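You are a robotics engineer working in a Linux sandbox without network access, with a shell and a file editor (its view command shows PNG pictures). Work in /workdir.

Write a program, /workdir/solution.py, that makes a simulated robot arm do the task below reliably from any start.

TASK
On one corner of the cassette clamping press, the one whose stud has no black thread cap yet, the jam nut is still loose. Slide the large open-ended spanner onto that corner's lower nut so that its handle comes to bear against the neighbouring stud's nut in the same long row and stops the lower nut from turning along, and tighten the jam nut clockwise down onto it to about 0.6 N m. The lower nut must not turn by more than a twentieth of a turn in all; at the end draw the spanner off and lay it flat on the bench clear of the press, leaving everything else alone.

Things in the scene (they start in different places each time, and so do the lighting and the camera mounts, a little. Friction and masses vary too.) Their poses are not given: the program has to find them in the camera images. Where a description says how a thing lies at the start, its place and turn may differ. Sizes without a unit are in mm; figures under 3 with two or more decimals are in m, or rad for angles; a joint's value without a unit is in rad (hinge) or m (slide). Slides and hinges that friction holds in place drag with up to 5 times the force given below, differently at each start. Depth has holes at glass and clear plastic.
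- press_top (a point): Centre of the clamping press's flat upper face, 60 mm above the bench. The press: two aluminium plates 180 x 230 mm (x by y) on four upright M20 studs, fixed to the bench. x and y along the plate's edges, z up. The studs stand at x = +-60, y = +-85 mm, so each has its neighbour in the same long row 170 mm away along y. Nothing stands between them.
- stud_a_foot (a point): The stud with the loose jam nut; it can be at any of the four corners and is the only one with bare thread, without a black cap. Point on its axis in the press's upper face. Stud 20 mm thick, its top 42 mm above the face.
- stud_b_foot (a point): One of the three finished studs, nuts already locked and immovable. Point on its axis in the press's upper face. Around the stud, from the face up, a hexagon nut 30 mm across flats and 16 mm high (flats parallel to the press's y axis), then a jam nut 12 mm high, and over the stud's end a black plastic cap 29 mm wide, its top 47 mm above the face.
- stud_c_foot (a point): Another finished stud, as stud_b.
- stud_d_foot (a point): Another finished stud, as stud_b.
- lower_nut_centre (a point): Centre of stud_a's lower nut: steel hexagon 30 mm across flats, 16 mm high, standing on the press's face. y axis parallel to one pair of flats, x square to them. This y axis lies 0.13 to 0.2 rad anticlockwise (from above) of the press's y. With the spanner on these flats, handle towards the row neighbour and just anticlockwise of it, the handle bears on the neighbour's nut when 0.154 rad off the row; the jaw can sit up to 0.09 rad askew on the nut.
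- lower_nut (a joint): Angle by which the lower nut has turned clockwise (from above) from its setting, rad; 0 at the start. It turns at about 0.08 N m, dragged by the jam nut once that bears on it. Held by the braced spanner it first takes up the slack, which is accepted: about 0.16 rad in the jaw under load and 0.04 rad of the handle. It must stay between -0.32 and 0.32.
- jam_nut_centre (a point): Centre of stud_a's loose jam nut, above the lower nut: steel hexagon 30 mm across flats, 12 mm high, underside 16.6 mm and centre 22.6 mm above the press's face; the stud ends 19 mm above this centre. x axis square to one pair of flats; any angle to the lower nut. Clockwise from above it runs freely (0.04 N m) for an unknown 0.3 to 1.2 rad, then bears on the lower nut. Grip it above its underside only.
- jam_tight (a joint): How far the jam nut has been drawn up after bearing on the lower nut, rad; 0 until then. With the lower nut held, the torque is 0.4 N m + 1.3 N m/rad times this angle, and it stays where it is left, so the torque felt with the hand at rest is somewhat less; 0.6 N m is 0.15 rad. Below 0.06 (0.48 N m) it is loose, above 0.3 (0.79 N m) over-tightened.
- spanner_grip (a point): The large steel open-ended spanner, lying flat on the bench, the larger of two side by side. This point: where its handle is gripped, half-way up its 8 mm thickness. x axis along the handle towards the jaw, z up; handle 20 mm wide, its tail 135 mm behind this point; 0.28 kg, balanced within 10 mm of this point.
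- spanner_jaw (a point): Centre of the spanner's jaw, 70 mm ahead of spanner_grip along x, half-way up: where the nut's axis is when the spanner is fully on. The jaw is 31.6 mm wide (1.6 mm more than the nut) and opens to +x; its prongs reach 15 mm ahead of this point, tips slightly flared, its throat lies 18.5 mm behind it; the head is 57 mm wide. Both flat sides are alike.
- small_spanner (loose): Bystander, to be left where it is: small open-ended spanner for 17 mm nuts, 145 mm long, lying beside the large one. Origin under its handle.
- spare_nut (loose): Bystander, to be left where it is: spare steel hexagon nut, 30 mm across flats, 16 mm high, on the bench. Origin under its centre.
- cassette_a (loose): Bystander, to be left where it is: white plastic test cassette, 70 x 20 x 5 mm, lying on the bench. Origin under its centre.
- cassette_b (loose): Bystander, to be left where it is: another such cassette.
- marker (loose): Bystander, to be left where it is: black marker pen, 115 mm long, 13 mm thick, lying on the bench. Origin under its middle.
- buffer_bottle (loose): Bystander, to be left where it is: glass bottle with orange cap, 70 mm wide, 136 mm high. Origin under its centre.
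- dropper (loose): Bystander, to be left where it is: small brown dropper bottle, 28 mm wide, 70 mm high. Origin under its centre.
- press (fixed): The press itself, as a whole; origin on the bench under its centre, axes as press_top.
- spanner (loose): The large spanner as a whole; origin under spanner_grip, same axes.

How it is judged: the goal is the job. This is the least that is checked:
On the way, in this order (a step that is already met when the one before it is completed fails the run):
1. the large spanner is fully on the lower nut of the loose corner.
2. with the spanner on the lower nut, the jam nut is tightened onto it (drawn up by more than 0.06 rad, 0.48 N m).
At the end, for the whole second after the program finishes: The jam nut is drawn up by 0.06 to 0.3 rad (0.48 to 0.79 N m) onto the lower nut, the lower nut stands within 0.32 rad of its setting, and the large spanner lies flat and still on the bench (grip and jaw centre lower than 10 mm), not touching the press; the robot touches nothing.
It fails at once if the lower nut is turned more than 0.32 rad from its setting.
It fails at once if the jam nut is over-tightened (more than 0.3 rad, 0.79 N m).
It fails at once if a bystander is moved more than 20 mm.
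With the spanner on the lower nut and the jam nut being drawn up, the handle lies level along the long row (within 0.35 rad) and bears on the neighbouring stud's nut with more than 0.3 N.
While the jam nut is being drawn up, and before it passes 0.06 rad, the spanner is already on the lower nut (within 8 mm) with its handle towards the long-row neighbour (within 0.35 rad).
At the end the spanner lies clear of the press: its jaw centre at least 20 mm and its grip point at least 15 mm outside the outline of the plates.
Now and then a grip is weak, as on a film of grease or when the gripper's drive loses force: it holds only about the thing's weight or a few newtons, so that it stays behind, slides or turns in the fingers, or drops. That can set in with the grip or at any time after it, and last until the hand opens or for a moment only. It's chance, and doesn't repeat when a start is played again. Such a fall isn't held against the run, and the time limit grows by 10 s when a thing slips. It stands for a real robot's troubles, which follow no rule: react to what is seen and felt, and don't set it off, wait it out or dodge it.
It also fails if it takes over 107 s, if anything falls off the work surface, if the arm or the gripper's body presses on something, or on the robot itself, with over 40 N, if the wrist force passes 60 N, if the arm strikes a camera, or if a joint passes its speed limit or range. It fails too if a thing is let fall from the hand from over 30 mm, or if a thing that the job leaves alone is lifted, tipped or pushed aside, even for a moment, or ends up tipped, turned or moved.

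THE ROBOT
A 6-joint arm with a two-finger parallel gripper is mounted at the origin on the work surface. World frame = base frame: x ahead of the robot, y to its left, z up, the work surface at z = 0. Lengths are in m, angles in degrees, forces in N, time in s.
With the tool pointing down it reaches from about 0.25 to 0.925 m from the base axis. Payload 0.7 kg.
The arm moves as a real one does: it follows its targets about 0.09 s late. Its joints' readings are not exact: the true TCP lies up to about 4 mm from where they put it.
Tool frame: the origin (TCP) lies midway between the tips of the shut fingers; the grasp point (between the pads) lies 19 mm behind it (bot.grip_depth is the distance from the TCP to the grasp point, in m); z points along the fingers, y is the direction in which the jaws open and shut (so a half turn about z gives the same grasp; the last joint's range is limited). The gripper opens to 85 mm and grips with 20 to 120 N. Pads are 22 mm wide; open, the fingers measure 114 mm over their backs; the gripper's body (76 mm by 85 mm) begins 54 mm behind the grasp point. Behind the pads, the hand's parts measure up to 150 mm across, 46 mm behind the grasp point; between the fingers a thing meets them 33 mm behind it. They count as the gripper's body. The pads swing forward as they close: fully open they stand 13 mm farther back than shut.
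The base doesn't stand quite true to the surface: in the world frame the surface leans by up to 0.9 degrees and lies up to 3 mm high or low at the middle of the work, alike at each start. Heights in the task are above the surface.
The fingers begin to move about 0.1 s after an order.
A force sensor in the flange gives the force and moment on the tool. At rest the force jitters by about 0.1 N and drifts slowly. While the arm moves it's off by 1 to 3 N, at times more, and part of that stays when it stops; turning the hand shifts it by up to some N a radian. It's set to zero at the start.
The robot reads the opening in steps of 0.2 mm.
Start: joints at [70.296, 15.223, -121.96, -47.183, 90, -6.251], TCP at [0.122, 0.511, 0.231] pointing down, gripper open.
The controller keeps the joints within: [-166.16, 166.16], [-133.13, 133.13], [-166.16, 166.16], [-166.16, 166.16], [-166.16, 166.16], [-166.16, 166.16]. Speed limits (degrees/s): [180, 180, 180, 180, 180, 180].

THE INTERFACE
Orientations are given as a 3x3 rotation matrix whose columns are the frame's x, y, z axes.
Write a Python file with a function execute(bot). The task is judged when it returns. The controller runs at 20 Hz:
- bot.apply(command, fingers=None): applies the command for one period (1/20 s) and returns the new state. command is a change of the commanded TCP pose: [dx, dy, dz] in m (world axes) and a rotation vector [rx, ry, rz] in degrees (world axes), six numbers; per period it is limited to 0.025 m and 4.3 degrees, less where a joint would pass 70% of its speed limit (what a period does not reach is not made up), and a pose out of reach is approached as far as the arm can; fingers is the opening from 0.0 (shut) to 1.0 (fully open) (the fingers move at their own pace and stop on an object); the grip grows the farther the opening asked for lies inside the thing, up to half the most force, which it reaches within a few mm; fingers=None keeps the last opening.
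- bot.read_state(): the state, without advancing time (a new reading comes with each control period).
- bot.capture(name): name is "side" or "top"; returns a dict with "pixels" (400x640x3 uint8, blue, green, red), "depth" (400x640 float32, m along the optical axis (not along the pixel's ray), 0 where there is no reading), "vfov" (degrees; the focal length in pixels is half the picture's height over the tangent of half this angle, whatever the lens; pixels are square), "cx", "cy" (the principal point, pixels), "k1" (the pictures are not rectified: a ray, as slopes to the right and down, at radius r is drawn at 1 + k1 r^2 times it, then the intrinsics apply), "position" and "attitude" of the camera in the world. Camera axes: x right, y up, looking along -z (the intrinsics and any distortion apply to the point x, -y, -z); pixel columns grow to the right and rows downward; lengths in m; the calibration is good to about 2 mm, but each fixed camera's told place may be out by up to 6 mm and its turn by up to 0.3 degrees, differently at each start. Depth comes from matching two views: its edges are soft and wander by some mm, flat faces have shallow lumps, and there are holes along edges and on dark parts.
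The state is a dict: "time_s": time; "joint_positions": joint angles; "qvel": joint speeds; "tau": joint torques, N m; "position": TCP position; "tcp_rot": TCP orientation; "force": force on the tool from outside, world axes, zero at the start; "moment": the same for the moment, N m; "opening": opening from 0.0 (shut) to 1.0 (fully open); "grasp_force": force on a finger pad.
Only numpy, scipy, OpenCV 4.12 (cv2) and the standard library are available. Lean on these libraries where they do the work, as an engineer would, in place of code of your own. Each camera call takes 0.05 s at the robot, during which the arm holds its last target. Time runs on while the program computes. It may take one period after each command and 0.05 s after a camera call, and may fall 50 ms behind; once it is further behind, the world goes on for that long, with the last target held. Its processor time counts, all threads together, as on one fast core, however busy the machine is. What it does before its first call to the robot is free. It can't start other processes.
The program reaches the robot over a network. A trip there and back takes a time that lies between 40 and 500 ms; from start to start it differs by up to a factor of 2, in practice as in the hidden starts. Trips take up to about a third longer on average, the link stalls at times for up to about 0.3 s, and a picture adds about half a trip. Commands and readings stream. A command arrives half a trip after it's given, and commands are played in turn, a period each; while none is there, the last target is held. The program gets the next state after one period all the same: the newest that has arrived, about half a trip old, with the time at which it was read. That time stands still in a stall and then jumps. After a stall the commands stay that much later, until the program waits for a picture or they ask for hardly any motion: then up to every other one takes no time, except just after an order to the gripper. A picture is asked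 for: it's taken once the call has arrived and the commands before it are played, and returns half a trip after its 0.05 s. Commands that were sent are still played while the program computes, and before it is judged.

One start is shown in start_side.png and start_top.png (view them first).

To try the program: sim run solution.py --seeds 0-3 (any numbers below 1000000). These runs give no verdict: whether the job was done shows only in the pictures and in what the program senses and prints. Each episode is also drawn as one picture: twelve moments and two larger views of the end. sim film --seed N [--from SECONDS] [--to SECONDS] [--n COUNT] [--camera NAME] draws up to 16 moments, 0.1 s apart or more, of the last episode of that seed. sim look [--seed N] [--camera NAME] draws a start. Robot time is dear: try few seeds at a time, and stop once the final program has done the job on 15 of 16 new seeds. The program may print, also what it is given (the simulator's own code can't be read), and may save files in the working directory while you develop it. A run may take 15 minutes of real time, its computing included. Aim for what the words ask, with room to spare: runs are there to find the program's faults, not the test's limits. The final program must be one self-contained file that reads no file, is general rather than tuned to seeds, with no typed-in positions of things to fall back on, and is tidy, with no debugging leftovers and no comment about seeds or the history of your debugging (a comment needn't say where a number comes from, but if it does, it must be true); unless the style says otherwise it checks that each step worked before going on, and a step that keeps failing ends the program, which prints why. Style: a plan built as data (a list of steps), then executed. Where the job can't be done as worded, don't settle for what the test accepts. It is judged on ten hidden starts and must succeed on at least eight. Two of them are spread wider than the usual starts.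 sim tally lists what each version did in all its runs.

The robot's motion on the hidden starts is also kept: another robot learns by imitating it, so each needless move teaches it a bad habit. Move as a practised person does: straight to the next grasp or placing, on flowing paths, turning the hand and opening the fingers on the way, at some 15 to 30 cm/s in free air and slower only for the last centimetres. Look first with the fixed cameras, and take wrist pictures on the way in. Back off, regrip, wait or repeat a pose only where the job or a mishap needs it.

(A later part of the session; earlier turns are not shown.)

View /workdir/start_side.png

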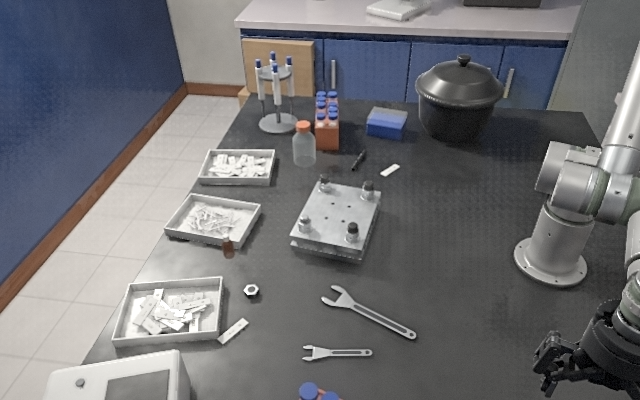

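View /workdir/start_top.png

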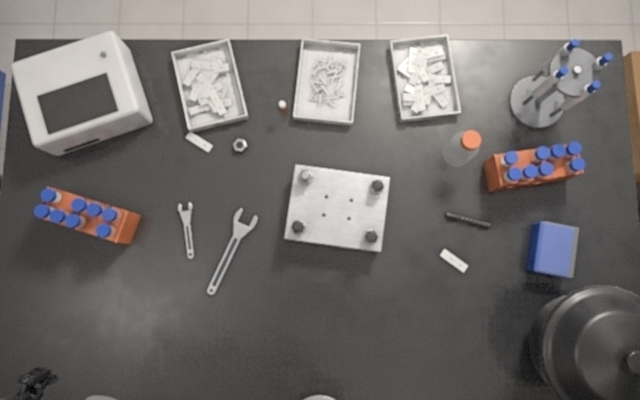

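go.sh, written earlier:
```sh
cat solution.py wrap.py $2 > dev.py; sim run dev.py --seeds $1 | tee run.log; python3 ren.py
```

```bash
cd /workdir && cat -n solution.py | sed -n 1,400p
```

```bash
cd /workdir && cat -n solution.py | sed -n 401,900p; cat go.sh; cat wrap.py
```

```text
     1	"""Counter-hold the press's lower nut with the large spanner and tighten the jam nut by hand.
     2	
     3	Everything is worked out in the bench frame: the base frame leaned to match the bench, with z = 0 on
     4	the bench. A flat pose is (x, y, heading); a hand pose is (x, y, z, heading) with the fingers pointing
     5	down. Units are m, rad, N and s.
     6	"""
     7	from collections import Counter, deque, namedtuple
     8	from contextlib import suppress
     9	
    10	import cv2
    11	import numpy as np
    12	from scipy.spatial.transform import Rotation
    13	from scipy.stats import siegelslopes
    14	
    15	cv2.setNumThreads(1)
    16	MM = 0.001
    17	
    18	# The press
    19	FACE = 60 * MM
    20	PLATE = np.array([90, 115]) * MM
    21	STUDS = np.array([(60, 85), (60, -85), (-60, 85), (-60, -85)]) * MM
    22	HOLE = np.array([22, 30]) * MM
    23	CAP_TOP = FACE + 47 * MM
    24	JAM_UNDERSIDE = FACE + 16.6 * MM
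    25	NUT_FLATS, NUT_CORNERS = 30 * MM, 34.6 * MM
    26	
    27	# The spanner, in the frame of its grip point
    28	THICK, HANDLE, JAW = 8 * MM, 20 * MM, 70 * MM
    29	HALF_OUTLINE = [(-135, 0), (-132, 7), (-125, 10), (19, 10), (52, 26), (60, 28.5), (70, 28.5),
    30	                (80, 25), (85, 21), (85, 17.5), (80, 15.8), (51.5, 15.8)]
    31	OUTLINE = np.array(HALF_OUTLINE + [(x, -y) for x, y in HALF_OUTLINE[:0:-1]]) * MM
    32	GRIP = -3 * MM                        # a little behind the grip point, clear of the widening head
    33	SLOT = (-111 * MM, 13.5 * MM)         # ends of the dark groove along the handle
    34	
    35	# The robot
    36	PERIOD = 0.05
    37	WORKSPACE = ((0.15, 0.85), (-0.45, 0.6))
    38	STROKE, FINGER = 85 * MM, 14.5 * MM
    39	SENSOR_TO_TIP = 0.19
    40	STIFFNESS = 8 / MM                    # of the hand, pushed sideways at the fingertips
    41	NEAREST, FARTHEST = 0.36, 0.69        # comfortable reach; much nearer, the elbow folds to its limit
    42	WRIST_OFFSET, WRIST_RANGE = 57 * MM, np.radians(160)
    43	
    44	# The job
    45	FAST, NEAR, TURN_RATE = 0.27, 0.12, np.radians(75)
    46	CARRY_Z = 0.14
    47	OVER_STUDS = CAP_TOP + 10 * MM
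    48	TIP_GAP = 1.6 * MM                    # fingertips above whatever the spanner lies on
    49	SLIDE_GAP = 1.8 * MM                  # spanner above the face while it slides
    50	STAND_OFF = 33 * MM                   # jaw centre from the stud when the prongs are clear of the nuts
    51	SWING_CLEAR, SWING_ENTER, SWING_BEAR = 0.2, 0.175, 0.154    # angle of the handle off the row
    52	TORQUE, TORQUE_FREE, TORQUE_KNEE, TORQUE_PER_RAD = 0.6, 0.045, 0.4, 1.3
    53	LONGEST_STROKE = 2.2                  # free run, slack, drawing up, and the nut settling in the fingers
    54	FIRM = 40                             # pad force of a sound grip
    55	ATTEMPTS = 5
    56	
    57	
    58	class Mishap(Exception):
    59	    """A step did not have the result it should have."""
    60	
    61	
    62	# ---------------------------------------------------------------- plane geometry
    63	
    64	def wrap(angle, period=2 * np.pi):
    65	    return (angle + period / 2) % period - period / 2
    66	
    67	
    68	def unit(angle):
    69	    return np.array([np.cos(angle), np.sin(angle)])
    70	
    71	
    72	def place(pose, points):
    73	    """Points given in the frame of a flat pose, in the outer frame."""
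    74	    c, s = unit(pose[2])
    75	    return np.asarray(points) @ np.array([[c, s], [-s, c]]) + pose[:2]
    76	
    77	
    78	def compose(a, b):
    79	    return np.r_[place(a, b[:2]), a[2] + b[2]]
    80	
    81	
    82	def inverse(a):
    83	    return np.r_[place(np.r_[0, 0, -a[2]], -a[:2]), -a[2]]
    84	
    85	
    86	def flat(hand):
    87	    return hand[[0, 1, 3]]
    88	
    89	
    90	def at_height(pose, z):
    91	    return np.r_[pose[:2], z, pose[-1]]
    92	
    93	
    94	def grid(xs, ys, step):
    95	    return np.stack(np.meshgrid(np.arange(xs[0], xs[1] + step / 2, step),
    96	                                np.arange(ys[0], ys[1] + step / 2, step)), -1)
    97	
    98	
    99	def pad_setback(opening):
   100	    """How far the pads stand behind the TCP: they swing on an arc, 13 mm back when fully open."""
   101	    link, pivot = 57 * MM, 6.3 * MM
   102	    return link - np.sqrt(link ** 2 - (opening / 2 - pivot) ** 2)
   103	
   104	
   105	# ---------------------------------------------------------------- seeing
   106	
   107	def band_pass(image, fine, coarse):
   108	    image = np.float32(image)
   109	    return cv2.GaussianBlur(image, (0, 0), fine) - cv2.GaussianBlur(image, (0, 0), coarse)
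   110	
   111	
   112	def lean_of(slope):
   113	    return Rotation.from_rotvec([slope[1], -slope[0], 0]).as_matrix()
   114	
   115	
   116	class Camera:
   117	    """A fixed camera with its latest picture, placed so that the bench it sees is z = 0."""
   118	
   119	    def __init__(self, bot, name):
   120	        self.bot, self.name = bot, name
   121	        shot = self.look()
   122	        self.origin, self.axes = np.array(shot["position"]), np.array(shot["attitude"])
   123	        rows, cols = self.depth.shape
   124	        self.focal = rows / 2 / np.tan(np.radians(shot["vfov"]) / 2)
   125	        self.centre, self.k1 = np.array([shot["cx"], shot["cy"]]), shot["k1"]
   126	        slopes = drawn = (grid((0, cols - 1), (0, rows - 1), 2) - self.centre) / self.focal
   127	        for _ in range(2):
   128	            slopes = drawn / self.stretch(slopes)
   129	        self.rays = np.dstack([slopes * [1, -1], -np.ones(slopes.shape[:2])])
   130	        self.bench = self.fit_bench()
   131	        back = lean_of(self.bench).T
   132	        self.origin, self.axes = back @ (self.origin - [0, 0, self.bench[2]]), back @ self.axes
   133	
   134	    def look(self):
   135	        shot = self.bot.capture(self.name)
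   136	        self.grey = np.float32(cv2.cvtColor(shot["pixels"], cv2.COLOR_BGR2GRAY))
   137	        self.depth = shot["depth"]
   138	        return shot
   139	
   140	    def stretch(self, slopes):
   141	        return 1 + self.k1 * (slopes ** 2).sum(-1, keepdims=True)
   142	
   143	    def shift(self, change):
   144	        """Move the camera, and so all that it sees, by a flat pose."""
   145	        self.origin = np.r_[place(change, self.origin[:2]), self.origin[2]]
   146	        self.axes = Rotation.from_rotvec([0, 0, change[2]]).as_matrix() @ self.axes
   147	
   148	    def cloud(self):
   149	        """A point for every other pixel; those without a reading are put far below the bench."""
   150	        depth = self.depth[::2, ::2]
   151	        points = (self.rays * depth[..., None]) @ self.axes.T + self.origin
   152	        points[depth == 0] = -1
   153	        return points
   154	
   155	    def fit_bench(self):
   156	        """The plane z = a x + b y + c through the flat ground within the arm's reach."""
   157	        p = self.cloud()[::2, ::2].reshape(-1, 3)
   158	        p = p[(abs(np.hypot(p[:, 0], p[:, 1]) - 0.5) < 0.3) & (p[:, 0] > 0.15) & (abs(p[:, 2]) < 0.04)]
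   159	        terms = np.c_[p[:, :2], np.ones(len(p))]
   160	        near = abs(p[:, 2] - np.median(p[:, 2])) < 12 * MM
   161	        for tolerance in (8, 6, 5, 5):
   162	            plane = np.linalg.lstsq(terms[near], p[near, 2], rcond=None)[0]
   163	            near = abs(terms @ plane - p[:, 2]) < tolerance * MM
   164	        return plane
   165	
   166	    def project(self, xy, z):
   167	        """Pixels and depths of a grid of points on the level z."""
   168	        q = (np.dstack([xy, np.broadcast_to(z, xy.shape[:2])]) - self.origin) @ self.axes
   169	        slopes = q[..., :2] * [1, -1] / -q[..., 2:]
   170	        return np.float32(self.centre + self.focal * slopes * self.stretch(slopes)), -q[..., 2]
   171	
   172	    def plan_view(self, xy, z):
   173	        return cv2.remap(self.grey, self.project(xy, z)[0], None, cv2.INTER_CUBIC,
   174	                         borderMode=cv2.BORDER_REPLICATE)
   175	
   176	    def heights(self, xy, z):
   177	        """Height of what is seen in the direction of each point; masked where depth has holes."""
   178	        pixels, depth = self.project(xy, z)
   179	        seen = np.ma.masked_equal(cv2.remap(self.depth, pixels, None, cv2.INTER_NEAREST), 0)
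   180	        return self.origin[2] + (z - self.origin[2]) * seen / depth
   181	
   182	
   183	class Pattern:
   184	    """The light and dark of a flat thing, at 1 mm a pixel."""
   185	
   186	    def __init__(self, xs, ys, paint, edges_only=True):
   187	        self.xy, self.edges_only = grid(xs, ys, MM), edges_only
   188	        rim = np.array([-MM, MM]) / 3
   189	        fine = np.float32(paint(grid(xs + rim, ys + rim, MM / 3)))
   190	        self.shade = cv2.resize(fine, self.xy.shape[1::-1], interpolation=cv2.INTER_AREA)
   191	        self.model = self.filtered(self.shade, 1.8)
   192	
   193	    def filtered(self, image, blur):
   194	        return band_pass(image, blur, 4) if self.edges_only else cv2.GaussianBlur(image, (0, 0), blur)
   195	
   196	    def align(self, camera, pose, z, reach=(6, 6), mask=None, turn=True):
   197	        """The best match within reach (mm) of a pose, and its correlation."""
   198	        motion = cv2.MOTION_EUCLIDEAN if turn else cv2.MOTION_TRANSLATION
   199	        corner = np.r_[self.xy[0, 0], 0]
   200	        margin = np.array(reach) * MM
   201	        wide = grid(*zip(self.xy[0, 0] - margin, self.xy[-1, -1] + margin), MM)
   202	        seen = self.filtered(camera.plan_view(place(pose, wide), z), 0.7)
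   203	        response = cv2.matchTemplate(seen, self.model, cv2.TM_CCOEFF_NORMED, mask=mask)
   204	        offset = cv2.minMaxLoc(np.nan_to_num(response, posinf=0))[3]
   205	        pose = compose(pose, np.r_[np.array(offset) * MM - margin, 0])
   206	        for _ in range(2):
   207	            seen = self.filtered(camera.plan_view(place(pose, self.xy), z), 0.7)
   208	            try:
   209	                score, w = cv2.findTransformECC(seen, self.model, np.eye(2, 3, dtype=np.float32), motion,
   210	                                                (3, 20, 1e-4), mask, 1)
   211	            except cv2.error:
   212	                return pose, 0.0
   213	            warp = np.r_[w[:, 2] * MM, np.arctan2(w[1, 0], w[0, 0])]
   214	            pose = compose(pose, compose(corner, compose(inverse(warp), inverse(corner))))
   215	        return pose, score
   216	
   217	    def search(self, camera, xs, ys, z, step, model):
   218	        """Rough poses at which a filter, drawn like this pattern, answers most; the best first."""
   219	        xy = grid(xs, ys, step)
   220	        seen = band_pass(np.log(camera.plan_view(xy, z).clip(0) + 20), 0.5, 2.5).clip(-0.25, 0.25)
   221	        radius = round(0.144 / step) * step
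   222	        window = grid((-radius, radius), (-radius, radius), step)
   223	        peaks = []
   224	        for angle in np.radians(np.arange(0, 360, 5)):
   225	            lookup = np.float32((place(np.r_[0, 0, -angle], window) - self.xy[0, 0]) / MM)
   226	            response = cv2.filter2D(seen, -1, cv2.remap(model, lookup, None, cv2.INTER_LINEAR))
   227	            _, peak, _, (col, row) = cv2.minMaxLoc(response)
   228	            peaks.append((peak, *xy[row, col], angle))
   229	        return np.array(sorted(peaks, reverse=True))[:, 1:]
   230	
   231	
   232	def paint_press(xy):
   233	    return (abs(xy) < PLATE).all(-1) & (np.linalg.norm(abs(xy) - HOLE, axis=-1) > 4 * MM)
   234	
   235	
   236	def paint_spanner(xy):
   237	    image = np.zeros(xy.shape[:2], np.uint8)
   238	    step = xy[0, 1, 0] - xy[0, 0, 0]
   239	    cv2.fillPoly(image, [np.int32(np.round((OUTLINE - xy[0, 0]) / step * 16))], 1, shift=4)
   240	    x, y = xy[..., 0], xy[..., 1]
   241	    slot = (abs(y) < 4 * MM) & (x > SLOT[0]) & (x < SLOT[1])
   242	    eye = np.hypot(x + 124 * MM, y) < 3.8 * MM
   243	    image[slot | eye] = 0
   244	    return image
   245	
   246	
   247	PRESS = Pattern((-0.102, 0.102), (-0.127, 0.127), paint_press)
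   248	PRESS_HOLES = Pattern((-0.04, 0.04), (-0.048, 0.048), paint_press)
   249	SPANNER = Pattern((-0.15, 0.1), (-0.042, 0.042), paint_spanner)
   250	MARKINGS = Pattern((-0.15, 0.05), (-0.02, 0.02), paint_spanner)
   251	PLAIN_MARKINGS = Pattern((-0.15, 0.05), (-0.02, 0.02), paint_spanner, edges_only=False)
   252	
   253	
   254	def markings_up_to(end, half_width=7.5 * MM):
   255	    """Mask of the handle's inside from the tail to x = end, which looks the same on any background."""
   256	    x, y = MARKINGS.xy[..., 0], MARKINGS.xy[..., 1]
   257	    return np.uint8((abs(y) < half_width) & (x > -0.131) & (x < end))
   258	
   259	
   260	def find_press(camera):
   261	    """The plate-sized patch at the height of the face, refined on its edges and then on its holes."""
   262	    cloud = camera.cloud()
   263	    level = np.uint8(abs(cloud[..., 2] - FACE) < 10 * MM)
   264	    count, labels = cv2.connectedComponents(cv2.morphologyEx(level, cv2.MORPH_OPEN, np.ones((3, 3))))
   265	    boxes = [cv2.minAreaRect(np.float32(cloud[labels == k][:, :2])) for k in range(1, count)]
   266	    if not boxes:
   267	        raise Mishap("the press is not in view")
   268	    centre, size, angle = min(boxes, key=lambda box: np.linalg.norm(np.sort(box[1]) - 2 * PLATE))
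   269	    pose = np.r_[centre, wrap(np.radians(angle + 90 * (size[0] > size[1])), np.pi)]
   270	    pose, score = PRESS.align(camera, pose, FACE)
   271	    if score < 0.5:
   272	        raise Mishap("the press is not in view")
   273	    centred, score = PRESS_HOLES.align(camera, pose, FACE, (3, 3), turn=False)
   274	    return centred if score > 0.7 else pose
   275	
   276	
   277	def find_bare_stud(camera, press):
   278	    top = grid((-6 * MM, 6 * MM), (-6 * MM, 6 * MM), 2 * MM)
   279	    shades = [camera.plan_view(place(press, top + stud), CAP_TOP - 3 * MM).mean() for stud in STUDS]
   280	    if max(shades) < 1.15 * sorted(shades)[-2]:
   281	        raise Mishap("no stud stands out as bare")
   282	    return STUDS[np.argmax(shades)]
   283	
   284	
   285	def find_on_bench(camera):
   286	    """The spanner by its bright outline on the dark bench: its pose and how well it matches."""
   287	    rough = SPANNER.search(camera, *WORKSPACE, THICK, 4 * MM, band_pass(SPANNER.shade, 2.8, 10))
   288	    return max((SPANNER.align(camera, pose, THICK) for pose in rough[:4]), key=lambda match: match[1])
   289	
   290	
   291	def find_at_press(camera, press):
   292	    """The spanner by its markings, on or against the press: its pose and how well it matches."""
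   293	    mask = markings_up_to(0.035)
   294	    xs, ys = press[:2, None] + [-0.25, 0.25]
   295	    rough = MARKINGS.search(camera, xs, ys, FACE, 2.5 * MM, band_pass(MARKINGS.shade, 2, 6) * mask)[:6]
   296	    reversed_too = [compose(pose, end) for pose in rough for end in (np.zeros(3), np.r_[sum(SLOT), 0, np.pi])]
   297	    return max((MARKINGS.align(camera, pose, FACE + THICK, (10, 4), mask) for pose in reversed_too),
   298	               key=lambda match: match[1])
   299	
   300	
   301	def handle_profile(camera, spanner, z, xs):
   302	    """Places along the handle, and the height of what is seen on its middle line there."""
   303	    strip = grid(xs, (-4 * MM, 4 * MM), 2 * MM)
   304	    return strip[0, :, 0], np.ma.median(camera.heights(place(spanner, strip), z), axis=0)
   305	
   306	
   307	def find_tail(camera, expected, z):
   308	    """The spanner's pose from the tail that shows beside the hand; None if it is not there or not level."""
   309	    pose, score = MARKINGS.align(camera, expected, z, (22, 14), markings_up_to(-0.095), turn=False)
   310	    xs, heights = handle_profile(camera, pose, z, (-0.126, 0))
   311	    hidden = xs[(heights > z + 0.06).filled(False)]
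   312	    end = max(hidden.min(initial=0) - 15 * MM, -0.1)
   313	    if score < 0.7 or not abs(np.ma.median(heights[xs < min(end, -0.08)]) - z) < 20 * MM:
   314	        return None
   315	    pose, _ = MARKINGS.align(camera, pose, z, (2, 2), markings_up_to(end), turn=False)
   316	    turned, _ = PLAIN_MARKINGS.align(camera, pose, z, (1, 1), markings_up_to(end, 5.5 * MM))
   317	    # So short a piece tells the heading only about as well as the hand does: meet it part of the way.
   318	    turn = np.clip(turned[2] - pose[2], -0.03, 0.03) * np.interp(end, [-0.095, -0.06], [0, 0.55])
   319	    middle = np.r_[(end - 0.13) / 2, 0, 0]
   320	    return compose(compose(pose, middle + [0, 0, turn]), -middle)
   321	
   322	
   323	class Clutter:
   324	    """A plan of the bench that tells how far any point is from the things on it, the spanner aside."""
   325	    STEP = 2.5 * MM
   326	
   327	    def __init__(self, camera, spanner):
   328	        self.xy = grid(*WORKSPACE, self.STEP)
   329	        view = np.uint8(camera.plan_view(self.xy, 3 * MM).clip(1, 255))
   330	        ratio = cv2.blur(view, (2, 2)) / cv2.medianBlur(view, 41)
   331	        taken = np.uint8((ratio > 1.25) | (ratio < 0.72))
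   332	        cloud = camera.cloud()
   333	        cells = self.cells(cloud[cv2.medianBlur(np.float32(cloud[..., 2]), 3) > 8 * MM, :2])
   334	        taken[cells[:, 1], cells[:, 0]] = 1
   335	        own = np.zeros_like(taken)
   336	        cv2.fillPoly(own, [self.cells(place(spanner, OUTLINE))], 1)
   337	        taken[cv2.dilate(own, np.ones((7, 7))) > 0] = 0
   338	        taken[[0, -1]] = taken[:, [0, -1]] = 1
   339	        self.distance = cv2.distanceTransform(1 - taken, cv2.DIST_L2, 5) * self.STEP
   340	
   341	    def cells(self, points):
   342	        last = np.array(self.xy.shape[1::-1]) - 1
   343	        return np.int32(np.round((points - self.xy[0, 0]) / self.STEP).clip(0, last))
   344	
   345	    def room(self, points):
   346	        cells = self.cells(points)
   347	        return self.distance[cells[..., 1], cells[..., 0]]
   348	
   349	    def resting_place(self, spanner, hand_heading):
   350	        """The free place for the held spanner that is quickest to get to from a pose."""
   351	        spots = self.xy[::4, ::4].reshape(-1, 2)
   352	        reach = np.linalg.norm(spots, axis=1)
   353	        spots = spots[(reach > NEAREST) & (reach < FARTHEST)]
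   354	        body = np.r_[OUTLINE, grid((-0.12, 0.03), (0, 0), 0.015)[0], [(0, 0.04), (0, -0.04)]]
   355	        options = []
   356	        for turn in np.radians([0, -20, 20, -45, 45]):
   357	            pose = np.r_[0, 0, spanner[2] + turn]
   358	            room = self.room(spots[:, None] + place(pose, body)).min(1)
   359	            cost = np.linalg.norm(spots - spanner[:2], axis=1) + 0.1 * abs(turn) + 20 * (0.05 - room).clip(0)
   360	            cost += ~wrist_allows((*spots.T, hand_heading + turn))
   361	            options.append((cost.min(), *spots[cost.argmin()], pose[2]))
   362	        return np.array(min(options)[1:])
   363	
   364	
   365	# ---------------------------------------------------------------- moving and feeling
   366	
   367	class Arm:
   368	    """Streams hand poses in the bench frame and keeps the latest readings in the same frame."""
   369	
   370	    def __init__(self, bot, start, lean, bench_z):
   371	        self.bot, self.lean, self.bench_z = bot, lean, bench_z
   372	        self.target = np.zeros(4)
   373	        self.read(start)
   374	        self.target, self.attitude = self.pose.copy(), start["tcp_rot"]
   375	        self.wrenches = deque([self.wrench], maxlen=4)
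   376	
   377	    def read(self, state):
   378	        x_axis = self.lean.T @ state["tcp_rot"][:, 0]
   379	        heading = self.target[3] + wrap(np.arctan2(x_axis[1], x_axis[0]) - self.target[3])
   380	        self.pose = np.r_[self.lean.T @ state["position"] - [0, 0, self.bench_z], heading]
   381	        self.wrench = np.r_[self.lean.T @ state["force"], self.lean.T @ state["moment"]]
   382	        self.opening, self.squeeze = state["opening"] * STROKE, state["grasp_force"]
   383	        self.time = state["time_s"]
   384	
   385	    def send(self, target, opening=None):
   386	        c, s = unit(target[3])
   387	        attitude = self.lean @ np.array([[c, s, 0], [s, -c, 0], [0, 0, -1]])
   388	        change = np.r_[self.lean @ (target - self.target)[:3],
   389	                       Rotation.from_matrix(attitude @ self.attitude.T).as_rotvec(degrees=True)]
   390	        self.target, self.attitude = np.array(target), attitude
   391	        self.read(self.bot.apply(change, None if opening is None else opening / STROKE))
   392	        self.wrenches.append(self.wrench)
   393	
   394	    def hold(self, seconds, opening=None, until=lambda: False):
   395	        """Stay put, at most for a time; whether the condition came true."""
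   396	        for _ in range(round(seconds / PERIOD)):
   397	            self.send(self.target, opening)
   398	            if until():
   399	                return True
   400	        return False
```

```text
   401	
   402	    def felt(self):
   403	        return np.mean(self.wrenches, 0)
   404	
   405	    def side_force(self, zero):
   406	        """Level force at the fingertips, taken from the moments, which drift less than the forces."""
   407	        return np.array([zero[4] - self.wrench[4], self.wrench[3] - zero[3]]) / SENSOR_TO_TIP
   408	
   409	    def glide(self, *legs, opening=None, grip=0, blend=0.45):
   410	        """Follow (pose, speed) legs in one movement, with the corners rounded and soft ends.
   411	
   412	        When carrying, `grip` is the pad force below which the movement is broken off.
   413	        """
   414	        path = [self.target]
   415	        for pose, speed in legs:
   416	            change = pose - path[-1]
   417	            seconds = max(np.linalg.norm(change[:3]) / speed, abs(change[3]) / TURN_RATE)
   418	            line = np.linspace(path[-1], pose, max(int(np.ceil(seconds / PERIOD)), 1) + 1)
   419	            reach = np.linalg.norm(line[:, :2], axis=1, keepdims=True)
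   420	            line[:, :2] *= np.maximum(min(NEAREST, reach[0, 0], reach[-1, 0]) / reach, 1)
   421	            path += list(line[1:])
   422	        window = np.hanning(round(blend / PERIOD) + 2)[1:-1]
   423	        for step in np.apply_along_axis(np.convolve, 0, np.diff(path, axis=0), window / window.sum()):
   424	            self.send(self.target + step, opening)
   425	            if grip and not self.holding(grip):
   426	                for share in (0.7, 0.4, 0.2):
   427	                    self.send(self.target + share * step)
   428	                raise Mishap("the spanner slips in the fingers")
   429	
   430	    def holding(self, force):
   431	        return self.opening > HANDLE - 6 * MM and self.squeeze > force
   432	
   433	    def touch_down(self, travel):
   434	        """Sink until something is felt; the height of the touch, or None if there was none.
   435	
   436	        The target leads the latest reading by a set amount, which bounds the force whatever the delay.
   437	        The lead grows only while the joints stick.
   438	        """
   439	        start, zero, stuck = self.target[2], self.felt()[2], 0.0
   440	        arrival = self.time + 0.6
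   441	        while self.target[2] > start - travel:
   442	            z, time = self.pose[2], self.time
   443	            allowed = self.target[2] - (min(z, start) - 2 * MM - stuck)
   444	            self.send(self.target - [0, 0, np.clip(allowed, 0, 0.012 * PERIOD), 0])
   445	            if self.time > time:
   446	                stuck = max(stuck + (0.05 * MM if z - self.pose[2] < 0.03 * MM else -0.1 * MM), 0)
   447	            if self.time < arrival and self.pose[2] > start + 1.5 * MM:
   448	                zero += np.clip(self.wrench[2] - zero, -0.3, 0.3)
   449	            if self.wrench[2] - zero > 4.5:
   450	                return self.pose[2]
   451	        return None
   452	
   453	    def close_on_handle(self, opening, z):
   454	        """Close gently with the tips at z, then rise a little as the pads swing forward under load."""
   455	        low = at_height(self.target, z)
   456	        for width in np.r_[opening, opening, np.arange(opening, HANDLE + 2 * MM, -0.06 * PERIOD)]:
   457	            self.send(low, width)
   458	        self.send(low, 0.0)
   459	        self.send(low + [0, 0, 1.5 * MM, 0])
   460	        return self.hold(1.2, until=lambda: self.squeeze > FIRM + 10)
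   461	
   462	    def rezero_height(self, error):
   463	        self.bench_z += error
   464	        self.target[2] -= error
   465	        self.pose[2] -= error
   466	
   467	
   468	def wrist_allows(pose):
   469	    """Whether the last joint can give the hand this heading at this place."""
   470	    base_turn = np.arctan2(pose[1], pose[0]) - np.arcsin(WRIST_OFFSET / np.hypot(pose[0], pose[1]))
   471	    return abs(base_turn - pose[-1]) < WRIST_RANGE
   472	
   473	
   474	def equivalents(pose, period):
   475	    """The same flat pose turned by whole periods, as far as the wrist allows."""
   476	    turned = [np.r_[pose[:2], wrap(pose[2], period) + k * period] for k in range(-2, 3)]
   477	    return [p for p in turned if wrist_allows(p)]
   478	
   479	
   480	# ---------------------------------------------------------------- the job
   481	
   482	class Job:
   483	    """What is known about the scene, and the actions that the plan is made of."""
   484	
   485	    def __init__(self, bot):
   486	        self.bot, self.start, self.arm = bot, bot.read_state(), None
   487	        self.spanner = None         # where it lies, when it is not in the hand
   488	        self.spanner_z = 0.0        # height of its underside at the grip point
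   489	        self.awkward = False        # it lies, or is held, in a way that will not do for sliding it on
   490	        self.in_hand = None         # its pose in the hand
   491	        self.released = None        # where the fingers let go of it after a mishap
   492	        self.level_known = False    # the surface under it has just been touched
   493	        self.torque = 0.0           # the most that the jam nut has been given
   494	        self.tight = self.finished = False
   495	
   496	    # ---- geometry
   497	
   498	    def on_nut(self, swing, back=0.0, aside=0.0):
   499	        """The spanner's pose with its handle `swing` off the row and its jaw `back` from the stud."""
   500	        return compose(np.r_[self.stud, self.row + swing], np.r_[-JAW - back, aside, 0])
   501	
   502	    def hand_for(self, spanner, z, near_heading=None):
   503	        """The hand pose that puts the held spanner at a pose, its underside at z."""
   504	        hand = compose(spanner, inverse(self.in_hand))
   505	        near = self.arm.target[3] if near_heading is None else near_heading
   506	        return np.r_[hand[:2], z + TIP_GAP, near + wrap(hand[2] - near)]
   507	
   508	    def held_at(self, hand):
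   509	        return compose(flat(hand), self.in_hand)
   510	
   511	    def over_press(self):
   512	        return bool((abs(place(inverse(self.press), self.arm.pose[:2])) < PLATE + 10 * MM).all())
   513	
   514	    def at_rest(self):
   515	        """Whether the spanner lies flat on the bench, clear of the press and of everything else."""
   516	        body = place(self.spanner, OUTLINE)
   517	        outside = (abs(place(inverse(self.press), np.r_[body, [self.spanner[:2]]])) - PLATE).max(1)
   518	        return self.spanner_z == 0 and outside.min() > 15 * MM and self.clutter.room(body).min() > 0
   519	
   520	    def finger_room(self, grip, opening):
   521	        """How far the open fingers would stay from the studs, or from the things on the bench."""
   522	        pads = grid((-0.011, 0.011), (opening / 2, opening / 2 + FINGER), 3.6 * MM).reshape(-1, 2)
   523	        pads = place(grip, np.r_[pads, -pads])
   524	        if self.spanner_z > FACE - 10 * MM:
   525	            return np.linalg.norm(pads[:, None] - place(self.press, STUDS), axis=-1).min() - 18 * MM
   526	        return self.clutter.room(pads).min()
   527	
   528	    def choose_grip(self):
   529	        """A grip on the handle and an opening that leave the fingers room; at the balance point if possible."""
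   530	        choices = [(np.r_[GRIP + along * MM, 0, 0], opening * MM)
   531	                   for along in (0, -15, -30, -45, -60) for opening in (45, 33)]
   532	        return max(choices, key=lambda c: min(self.finger_room(compose(self.spanner, c[0]), c[1]), 6 * MM))
   533	
   534	    def lift_off(self, z):
   535	        """Legs that take the spanner up to z, first drawing the jaw off a nut if it is round one."""
   536	        spanner, low = self.held_at(self.arm.target), self.spanner_z + 4 * MM
   537	        studs = place(inverse(spanner), place(self.press, STUDS)) - [JAW, 0]
   538	        ahead = studs[np.argmin(np.linalg.norm(studs, axis=1))]
   539	        if self.spanner_z < FACE - 10 * MM or np.linalg.norm(ahead) > STAND_OFF - 2 * MM:
   540	            return [(self.hand_for(spanner, z), FAST)]
   541	        loose = compose(spanner, np.r_[-2 * MM, 0, 0])
   542	        off = compose(spanner, np.r_[min(ahead[0] - 20 * MM, -2 * MM), 0, 0])
   543	        clear = compose(spanner, np.r_[ahead[0] - STAND_OFF - 2 * MM, 0, 0])
   544	        if np.linalg.norm(clear[:2] - self.on_nut(SWING_BEAR, STAND_OFF)[:2]) < 8 * MM:
   545	            clear = self.on_nut(SWING_CLEAR, STAND_OFF + 2 * MM)
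   546	        return [(self.hand_for(loose, low), 0.03), (self.hand_for(off, low), 0.06),
   547	                (self.hand_for(clear, low), 0.07), (self.hand_for(clear, low + 8 * MM), 0.07),
   548	                (self.hand_for(clear, z), 0.2)]
   549	
   550	    # ---- looking
   551	
   552	    def survey(self):
   553	        self.top, self.side = Camera(self.bot, "top"), Camera(self.bot, "side")
   554	        seen, score = find_on_bench(self.top)
   555	        if score < 0.65:
   556	            raise Mishap("the large spanner is not in view")
   557	        # Each camera is a few mm out; half-way between their two opinions is nearer the truth.
   558	        other, score = SPANNER.align(self.side, seen, THICK, (22, 22))
   559	        other = other if score > 0.65 else seen
   560	        self.spanner = (seen + other) / 2
   561	        self.top.shift(compose(self.spanner, inverse(seen)))
   562	        self.side.shift(compose(self.spanner, inverse(other)))
   563	        self.press = find_press(self.top)
   564	        corner = find_bare_stud(self.top, self.press)
   565	        self.stud = place(self.press, corner)
   566	        self.row = self.press[2] + np.sign(corner[1]) * np.pi / 2
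   567	        self.clutter = Clutter(self.top, self.spanner)
   568	        bench = (self.top.bench + self.side.bench) / 2
   569	        level = bench @ np.r_[(self.spanner[:2] + self.press[:2]) / 2, 1]
   570	        bench_z = bench[2] - level + np.clip(level, -3 * MM, 3 * MM)
   571	        self.arm = Arm(self.bot, self.start, lean_of(bench), bench_z)
   572	        self.lookout = self.arm.target
   573	
   574	    def sight_spanner(self):
   575	        """See the held spanner with the camera that saw the press, so that the camera's error drops out."""
   576	        arm = self.arm
   577	        self.top.look()
   578	        arm.read(self.bot.read_state())
   579	        expected = self.held_at(arm.pose)
   580	        seen = find_tail(self.top, expected, arm.pose[2] - TIP_GAP + THICK)
   581	        if seen is None:
   582	            raise Mishap("the spanner does not sit level in the hand")
   583	        # The camera's offset shows directly across the handle; along it, it adds to the shift in the
   584	        # hand that the same offset caused when the spanner was picked.
   585	        error = seen[:2] - expected[:2]
   586	        along, across = unit(expected[2]), unit(expected[2] + np.pi / 2)
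   587	        rows = np.array([across, along - unit(self.spanner[2])])
   588	        offset = np.linalg.solve(rows.T @ rows + 0.1 * np.eye(2), rows.T @ [error @ across, error @ along])
   589	        correction = -np.r_[across * (error @ across) + along * (offset @ along), 0]
   590	        self.top.shift(correction)
   591	        self.side.shift(correction)
   592	        self.stud, self.press = self.stud + correction[:2], self.press + correction
   593	        self.in_hand = compose(inverse(flat(arm.pose)), seen + correction)
   594	
   595	    def find_spanner_again(self):
   596	        self.level_known = False
   597	        if not self.find_under_hand():
   598	            self.find_from_afar()
   599	        self.finished = self.tight and self.at_rest() and self.arm.target[2] > 0.05
   600	
   601	    def find_under_hand(self):
   602	        """Whether the spanner still lies flat where the fingers let go of it, low over the bench or the press."""
   603	        expected, self.released = self.released, None
   604	        if expected is None:
   605	            return False
   606	        if self.over_press():
   607	            self.top.look()
   608	            seen = find_tail(self.top, expected, FACE + THICK)
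   609	        else:
   610	            self.side.look()
   611	            seen, score = SPANNER.align(self.side, expected, THICK, (22, 10))
   612	            seen = seen if score > 0.7 else None
   613	        if seen is not None:
   614	            self.spanner, self.spanner_z, self.awkward = seen, FACE * self.over_press(), False
   615	        return seen is not None
   616	
   617	    def find_from_afar(self):
   618	        """Move out of the top camera's view and see where the spanner has got to."""
   619	        arm = self.arm
   620	        arm.glide((at_height(arm.target, max(arm.target[2], CARRY_Z)), FAST), (self.lookout, FAST))
   621	        self.top.look()
   622	        self.spanner, score = find_on_bench(self.top)
   623	        z = 0.0
   624	        if score < 0.8:
   625	            other, other_score = find_at_press(self.top, self.press)
   626	            if other_score > max(score, 0.6):
   627	                self.spanner, z = other, FACE
   628	            elif score < 0.6:
   629	                raise Mishap("the spanner is not in view")
   630	        xs, heights = handle_profile(self.top, self.spanner, z + THICK, (-0.12, 0.04))
   631	        slope, grip_top = siegelslopes(heights.compressed(), xs[~np.ma.getmaskarray(heights)])
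   632	        self.awkward = abs(slope) > 0.08 or abs(grip_top - THICK - z) > 9 * MM
   633	        self.spanner_z = max(grip_top - THICK, MM) if self.awkward else z
   634	        if self.awkward:
   635	            sight_line = self.spanner[:2] - self.top.origin[:2]
   636	            self.spanner[:2] -= sight_line * (self.spanner_z - z) / (self.top.origin[2] - z)
   637	
   638	    # ---- handling the spanner
   639	
   640	    def pick_spanner(self):
   641	        arm, z = self.arm, self.spanner_z
   642	        where, opening = self.choose_grip()
   643	        grip = compose(self.spanner, where)
   644	        goal = grip if self.tight else self.on_nut(SWING_CLEAR, STAND_OFF)
   645	        grip, self.press_heading = min(
   646	            ((g, h[2]) for g in equivalents(grip, np.pi)
   647	             for h in equivalents(goal + [0, 0, g[2] - grip[2]], 2 * np.pi)),
   648	            key=lambda way: abs(way[0][2] - arm.target[3]) + 2 * abs(way[1] - way[0][2]))
   649	        above = OVER_STUDS + 10 * MM if z else 0.1
   650	        legs = [(at_height(arm.target, OVER_STUDS), 0.15)] if arm.target[2] < OVER_STUDS else []
   651	        legs += [(at_height(grip, above), FAST), (at_height(grip, z + 25 * MM), 0.17)]
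   652	        if (abs(at_height(grip, z) - arm.target) < [25 * MM, 25 * MM, 20 * MM, 0.1]).all():
   653	            legs = []       # the fingers already stand astride the handle
   654	        arm.glide(*legs, (at_height(grip, z + TIP_GAP), 0.08), opening=opening)
   655	        if self.awkward:
   656	            touch = arm.touch_down(6 * MM)
< truncated lines 257-276 >
...ING_CLEAR, STAND_OFF), OVER_STUDS, self.press_heading)
   677	        self.arm.glide(*self.lift_off(CARRY_Z), (hover, FAST), grip=FIRM, blend=0.5)
   678	        self.arm.hold(0.15)
   679	
   680	    def rest_on_press(self):
   681	        """Come down behind the nut until the spanner lies on the face, which gives the face's true height."""
   682	        arm = self.arm
   683	        clear, lined_up = self.on_nut(SWING_CLEAR, STAND_OFF), self.on_nut(SWING_ENTER, STAND_OFF - 4 * MM)
   684	        arm.glide((self.hand_for(clear, CAP_TOP), NEAR), (self.hand_for(clear, FACE + 14 * MM), NEAR),
   685	                  (self.hand_for(lined_up, FACE + 2.5 * MM), 0.05), grip=FIRM, blend=0.35)
   686	        touch = arm.touch_down(10 * MM)
   687	        if touch is None or touch > FACE + TIP_GAP + 4.5 * MM:
   688	            raise Mishap("the spanner does not come down flat on the press")
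   689	        arm.rezero_height(touch - FACE - TIP_GAP)
   690	
   691	    def slide_on(self):
   692	        """Push the jaw on, just above the face and giving way sideways, until the throat meets the nut."""
   693	        arm, z, entry = self.arm, FACE + SLIDE_GAP, 26 * MM
   694	        arm.glide((self.hand_for(self.on_nut(SWING_ENTER, entry), z), NEAR), grip=FIRM, blend=0.15)
   695	        arm.hold(1.0, until=lambda: arm.pose[2] > arm.target[2] - 1.3 * MM)
   696	        along, across = unit(self.row + SWING_ENTER), unit(self.row + SWING_ENTER + np.pi / 2)
   697	        back, aside, zero = entry, 0.0, arm.wrench
   698	        for _ in range(round(9 / PERIOD)):
   699	            gap = (self.stud - place(self.held_at(arm.pose), [JAW, 0])) @ along
   700	            force, twist = arm.side_force(zero), arm.wrench[5] - zero[5]
   701	            resistance = -force @ along
   702	            if gap < 2.5 * MM and (resistance > 1.5 or gap < -1.5 * MM):
   703	                self.spanner = self.on_nut(SWING_BEAR - 0.003, gap + 0.5 * MM, aside)
   704	                return
   705	            if abs(aside) > 7 * MM or resistance > 20 or not arm.holding(FIRM):
   706	                break
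   707	            if resistance > 4 and abs(twist) > 0.06:
   708	                # A prong has caught on the nut, and the twist tells which: ease off and step aside.
   709	                back = max(back, min(gap - 1.2 * MM, back + 0.02 * PERIOD))
   710	                aside += np.sign(twist) * 0.003 * PERIOD
   711	            else:
   712	                # The target leads the reading by little where the prongs or the throat may meet the nut.
   713	                free = gap < 16 * MM and resistance < 2
   714	                limit = max(gap - 8 * MM, 0.0) if free else min(gap, entry) - 3.5 * MM
   715	                back -= np.clip(back - limit, 0.004 * PERIOD, 0.025 * PERIOD)
   716	                aside += force @ across * 0.5 * MM * PERIOD
   717	            swing = np.interp(back, [0, 15 * MM], [SWING_BEAR + 0.005, SWING_ENTER])
   718	            arm.send(self.hand_for(self.on_nut(swing, back, aside), z))
   719	        raise Mishap("the jaw does not go onto the nut")
   720	
   721	    def leave_on_nut(self):
   722	        """Put the spanner down with its handle against the neighbour's nut, let go, and see that it is on."""
   723	        arm = self.arm
   724	        arm.glide((self.hand_for(self.spanner, FACE), NEAR), blend=0.15)
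   725	        arm.hold(0.25, 36 * MM)
   726	        self.in_hand, self.spanner_z, self.level_known = None, FACE, True
   727	        self.top.look()
   728	        seat = self.on_nut(SWING_BEAR)
   729	        seen = find_tail(self.top, seat, FACE + THICK)
   730	        if seen is None or (abs(place(inverse(seat), seen[:2])) > [3 * MM, 6 * MM]).any():
   731	            raise Mishap("the spanner is not fully on the nut")
   732	
   733	    def carry_to_bench(self):
   734	        lift = self.lift_off(OVER_STUDS + 10 * MM if self.level_known else CARRY_Z)
   735	        top = lift[-1][0]
   736	        rest = self.hand_for(self.clutter.resting_place(self.held_at(top), top[3]), top[2])
   737	        low = [(at_height(rest, 0.1), FAST)] if self.awkward else [(at_height(rest, 0.03), FAST)]
   738	        self.arm.glide(*lift, (rest, FAST), *low, (at_height(rest, TIP_GAP + 3 * MM), 0.05 if self.awkward else 0.08),
   739	                       grip=FIRM, blend=0.4)
   740	
   741	    def lay_down(self):
   742	        arm = self.arm
   743	        touch = arm.touch_down(10 * MM)
   744	        self.spanner, self.spanner_z, self.in_hand = self.held_at(arm.target), 0.0, None
   745	        arm.send(at_height(arm.target, arm.pose[2] if touch is None else touch), 36 * MM)
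   746	        arm.hold(0.25)
   747	        arm.glide((at_height(arm.target, 0.09), FAST))
   748	
   749	    def check_rest(self):
   750	        self.side.look()
   751	        self.spanner, score = SPANNER.align(self.side, self.spanner, THICK, (20, 20))
   752	        if score < 0.65 or not self.at_rest():
   753	            raise Mishap("the spanner is not where it was laid")
   754	
   755	    def let_go(self):
   756	        """Empty the hand: a spanner that is still aloft is first laid on the bench, level or not."""
   757	        arm = self.arm
   758	        arm.hold(1.0, until=lambda: np.linalg.norm(arm.pose[:3] - arm.target[:3]) < 3 * MM)
   759	        if self.in_hand is not None and arm.holding(1) and arm.pose[2] > FACE * self.over_press() + 15 * MM:
   760	            # A weak grip has no time to lose; in a firm one the spanner may hang aslant.
   761	            height = 0.21 if arm.holding(FIRM) else max(arm.target[2], OVER_STUDS + 5 * MM)
   762	            rest = self.hand_for(self.clutter.resting_place(self.held_at(arm.target), arm.target[3]), height)
   763	            with suppress(Mishap):
   764	                arm.glide((at_height(arm.target, rest[2]), FAST), (rest, FAST), (at_height(rest, 0.1), FAST),
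   765	                          (at_height(rest, TIP_GAP + 3 * MM), 0.06), grip=1)
   766	                arm.touch_down(10 * MM)
   767	        if self.in_hand is not None and arm.holding(1):
   768	            self.released = self.held_at(arm.target)
   769	        arm.hold(0.3, max(arm.opening + 4 * MM, 33 * MM))
   770	        self.in_hand = None
   771	
   772	    # ---- the jam nut
   773	
   774	    def grip_jam_nut(self):
   775	        """Close along the handle's line, where the stud's place is least sure, and give way to the nut."""
   776	        arm, opening = self.arm, 52 * MM
   777	        grip = max(equivalents(np.r_[self.stud, self.row + SWING_BEAR + np.pi / 2], np.pi),
   778	                   key=lambda g: wrist_allows(g - [0, 0, LONGEST_STROKE]) - abs(g[2] - arm.target[3]) / 100)
   779	        low = at_height(grip, JAM_UNDERSIDE + 2.5 * MM)
   780	        if np.linalg.norm(arm.target[:2] - grip[:2]) > 10 * MM:
   781	            arm.glide((at_height(arm.target, OVER_STUDS), 0.17), (at_height(grip, OVER_STUDS), FAST),
   782	                      (low, 0.08), opening=opening)
   783	        else:
   784	            arm.glide((np.r_[arm.target[:2], low[2:]], NEAR), opening=opening)
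   785	        arm.hold(1.0, until=lambda: (abs(arm.pose - arm.target) < [1, 1, 2.5 * MM, 0.03]).all())
   786	        self.zero = arm.felt()
   787	        closing, off_centre, centred = unit(grip[2] + np.pi / 2), 0.0, False
   788	        for _ in range(round(5 / PERIOD)):
   789	            push = arm.side_force(self.zero) @ closing
   790	            if not centred and (abs(push) > 3 or arm.opening < NUT_CORNERS):
   791	                # One finger arrives first; the opening at that moment tells how far off centre the hand is.
   792	                if abs(push) > 3:
   793	                    off_centre = np.sign(push) * max(arm.opening - NUT_FLATS - 1.5 * MM, 0) / 2 + push / STIFFNESS
   794	                centred = True
   795	            step = np.clip(off_centre, -0.8 * MM, 0.8 * MM)
   796	            off_centre -= step
   797	            if not step:
   798	                opening = max(opening - 0.03 * PERIOD, 0 if centred else min(opening, arm.opening - 6 * MM))
   799	            arm.send(arm.target + np.r_[step * closing, 0, 0], opening)
   800	            if arm.squeeze > FIRM or opening == 0:
   801	                break
   802	        if not 24 * MM < arm.opening < 36 * MM:
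   803	            raise Mishap(f"the fingers closed to {arm.opening / MM:.0f} mm, not on the jam nut")
   804	
   805	    def yielded(self, target):
   806	        """A target moved a little the way that the nut pushes the fingers."""
   807	        lift = np.clip(self.arm.wrench[2] - self.zero[2] - 3, 0, 15) * (target[2] < JAM_UNDERSIDE + 4 * MM)
   808	        return target + np.r_[self.arm.side_force(self.zero) * 0.3, lift * 0.15, 0] * MM * PERIOD
   809	
   810	    def tighten(self):
   811	        """Turn clockwise, the target never farther ahead of the reading than the missing torque allows."""
   812	        arm, start = self.arm, self.arm.target[3]
   813	        zero, recent, peak, turned = self.zero[5], deque(maxlen=3), 0.0, 0.0
   814	        trouble = "the jam nut turns too slowly"
   815	        for _ in range(round(20 / PERIOD)):
   816	            wander = 0.09 * abs(start - arm.pose[3] - turned)
   817	            turned = start - arm.pose[3]
   818	            recent.append(arm.wrench[5] - zero)
   819	            peak = max(peak, np.median(recent))
   820	            if peak > TORQUE - 0.015:
   821	                trouble = None
   822	                break
   823	            if turned > LONGEST_STROKE or not wrist_allows(arm.target) or arm.squeeze < FIRM - 10:
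   824	                trouble = "the fingers slip on the jam nut"
   825	                break
   826	            if peak < 0.18:
   827	                # The sensor's zero wanders slowly as the wrist turns; the free run shows which way.
   828	                zero += np.clip(0.3 * (np.median(recent) - TORQUE_FREE), -wander, wander)
   829	            lead = (TORQUE + 0.01 - max(peak, self.torque, TORQUE_KNEE)) / TORQUE_PER_RAD
   830	            heading = np.clip(arm.pose[3] - max(lead, 0.02), arm.target[3] - 0.7 * PERIOD, arm.target[3])
   831	            arm.send(self.yielded(np.r_[arm.target[:3], heading]), 0.0)
   832	        arm.hold(0.1)
   833	        loaded = max(arm.felt()[5], zero + peak)
   834	        arm.hold(1.5, 46 * MM, until=lambda: arm.opening > 38 * MM)
   835	        arm.hold(0.1)
   836	        self.torque = max(self.torque, loaded - np.mean(list(arm.wrenches)[-3:], 0)[5])
   837	        self.tight = self.torque > TORQUE - 0.08
   838	        if not self.tight:
   839	            raise Mishap(trouble or "the jam nut is not tight yet")
   840	        print(f"jam nut tightened to {self.torque:.2f} N m")
   841	
   842	
   843	# ---------------------------------------------------------------- the plan
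   844	
   845	# After a mishap, the actions in `mend` are carried out and the plan goes on from the step `resume`.
   846	Step = namedtuple("Step", "name action mend resume")
   847	FIND_AGAIN = (Job.let_go, Job.find_spanner_again)
   848	
   849	PLAN = [
   850	    Step("survey", Job.survey, (), "survey"),
   851	    Step("pick the spanner", Job.pick_spanner, FIND_AGAIN, "pick the spanner"),
   852	    Step("carry it to the press", Job.carry_to_press, FIND_AGAIN, "pick the spanner"),
   853	    Step("sight it", Job.sight_spanner, FIND_AGAIN, "pick the spanner"),
   854	    Step("rest it on the press", Job.rest_on_press, FIND_AGAIN, "pick the spanner"),
   855	    Step("slide it on", Job.slide_on, FIND_AGAIN, "pick the spanner"),
   856	    Step("leave it on the nut", Job.leave_on_nut, FIND_AGAIN, "pick the spanner"),
   857	    Step("grip the jam nut", Job.grip_jam_nut, (), "grip the jam nut"),
   858	    Step("tighten", Job.tighten, (), "grip the jam nut"),
   859	    Step("take the spanner again", Job.pick_spanner, FIND_AGAIN, "take the spanner again"),
   860	    Step("draw it off", Job.carry_to_bench, FIND_AGAIN, "take the spanner again"),
   861	    Step("lay it down", Job.lay_down, FIND_AGAIN, "take the spanner again"),
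   862	    Step("check it", Job.check_rest, FIND_AGAIN, "take the spanner again"),
   863	]
   864	
   865	
   866	def execute(bot):
   867	    job, names, failures = Job(bot), [step.name for step in PLAN], Counter()
   868	    index = 0
   869	    while index < len(PLAN) and not job.finished:
   870	        step = PLAN[index]
   871	        try:
   872	            step.action(job)
   873	            index += 1
   874	        except Mishap as mishap:
   875	            print(f"{step.name}: {mishap}")
   876	            failures[step.name] += 1
   877	            try:
   878	                for action in step.mend:
   879	                    action(job)
   880	            except Mishap as second:
   881	                print(f"giving up: {second}")
   882	                return
   883	            if failures[step.name] >= ATTEMPTS and not job.finished:
   884	                print(f"giving up: '{step.name}' keeps failing")
   885	                return
   886	            index = names.index(step.resume)
   887	    print("done")
cat solution.py wrap.py $2 > dev.py; sim run dev.py --seeds $1 > run.log; grep -v "drawn\|printed:" run.log | sed "s/peaks.*limit)://"; python3 ren.py

# ---- development wrapper
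import pickle, sys
np.set_printoptions(precision=2,suppress=True,linewidth=200)
_exec=execute
class Proxy:
    def __init__(s,bot): s.b=bot;s.log=[];s.pics=[];s.grip_depth=bot.grip_depth;s.last=None;s.job=None;s.t0=None
    def ctx(s):
        f=sys._getframe(2);tag='';
        while f:
            o=f.f_locals.get('self')
            if isinstance(o,Job): s.job=o;tag=f.f_code.co_name
            f=f.f_back
        return tag
    def read_state(s): return s.b.read_state()
    def capture(s,n):
        r=s.b.capture(n);s.pics.append((s.ctx(),n,r,s.b.read_state()));return r
    def apply(s,c,f=None):
        tag=s.ctx()
        if 'inject' in globals(): c,f=inject(s,tag,c,f)
        st=s.b.apply(c,f);a=s.job.arm;a.read(st)
        if tag!=s.last: print(f'[{st["time_s"]:.1f} {tag}]',end=' ');s.last=tag;s.t0=st['time_s']
        s.log.append((tag,st['time_s'],a.target.copy(),a.pose.copy(),st['force'],st['moment'],st['opening']*85,st['grasp_force'],st['joint_positions']))
        return st
def execute(bot):
    p=Proxy(bot)
    try: _exec(p)
    finally:
        k=int(abs(p.pics[0][2]['position'][0])*1e6);print('key',k)
        j={k:v for k,v in vars(p.job).items() if isinstance(v,(np.ndarray,float,bool))}
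        pickle.dump(dict(log=p.log,pics=p.pics,job=j,cam=(p.job.top.origin,p.job.top.axes)),open(f'data/e{k}.pkl','wb'))

_ft=find_tail
def find_tail(c,e,z):
    r=_ft(c,e,z)
    print('tail',None if r is None else compose(inverse(e),r)*[1e3,1e3,57.3],end=' ')
    return r

_rz=Arm.rezero_height
def rz(s,e): print('dz %.1f'%(e*1e3),end=' ');_rz(s,e)
Arm.rezero_height=rz
```

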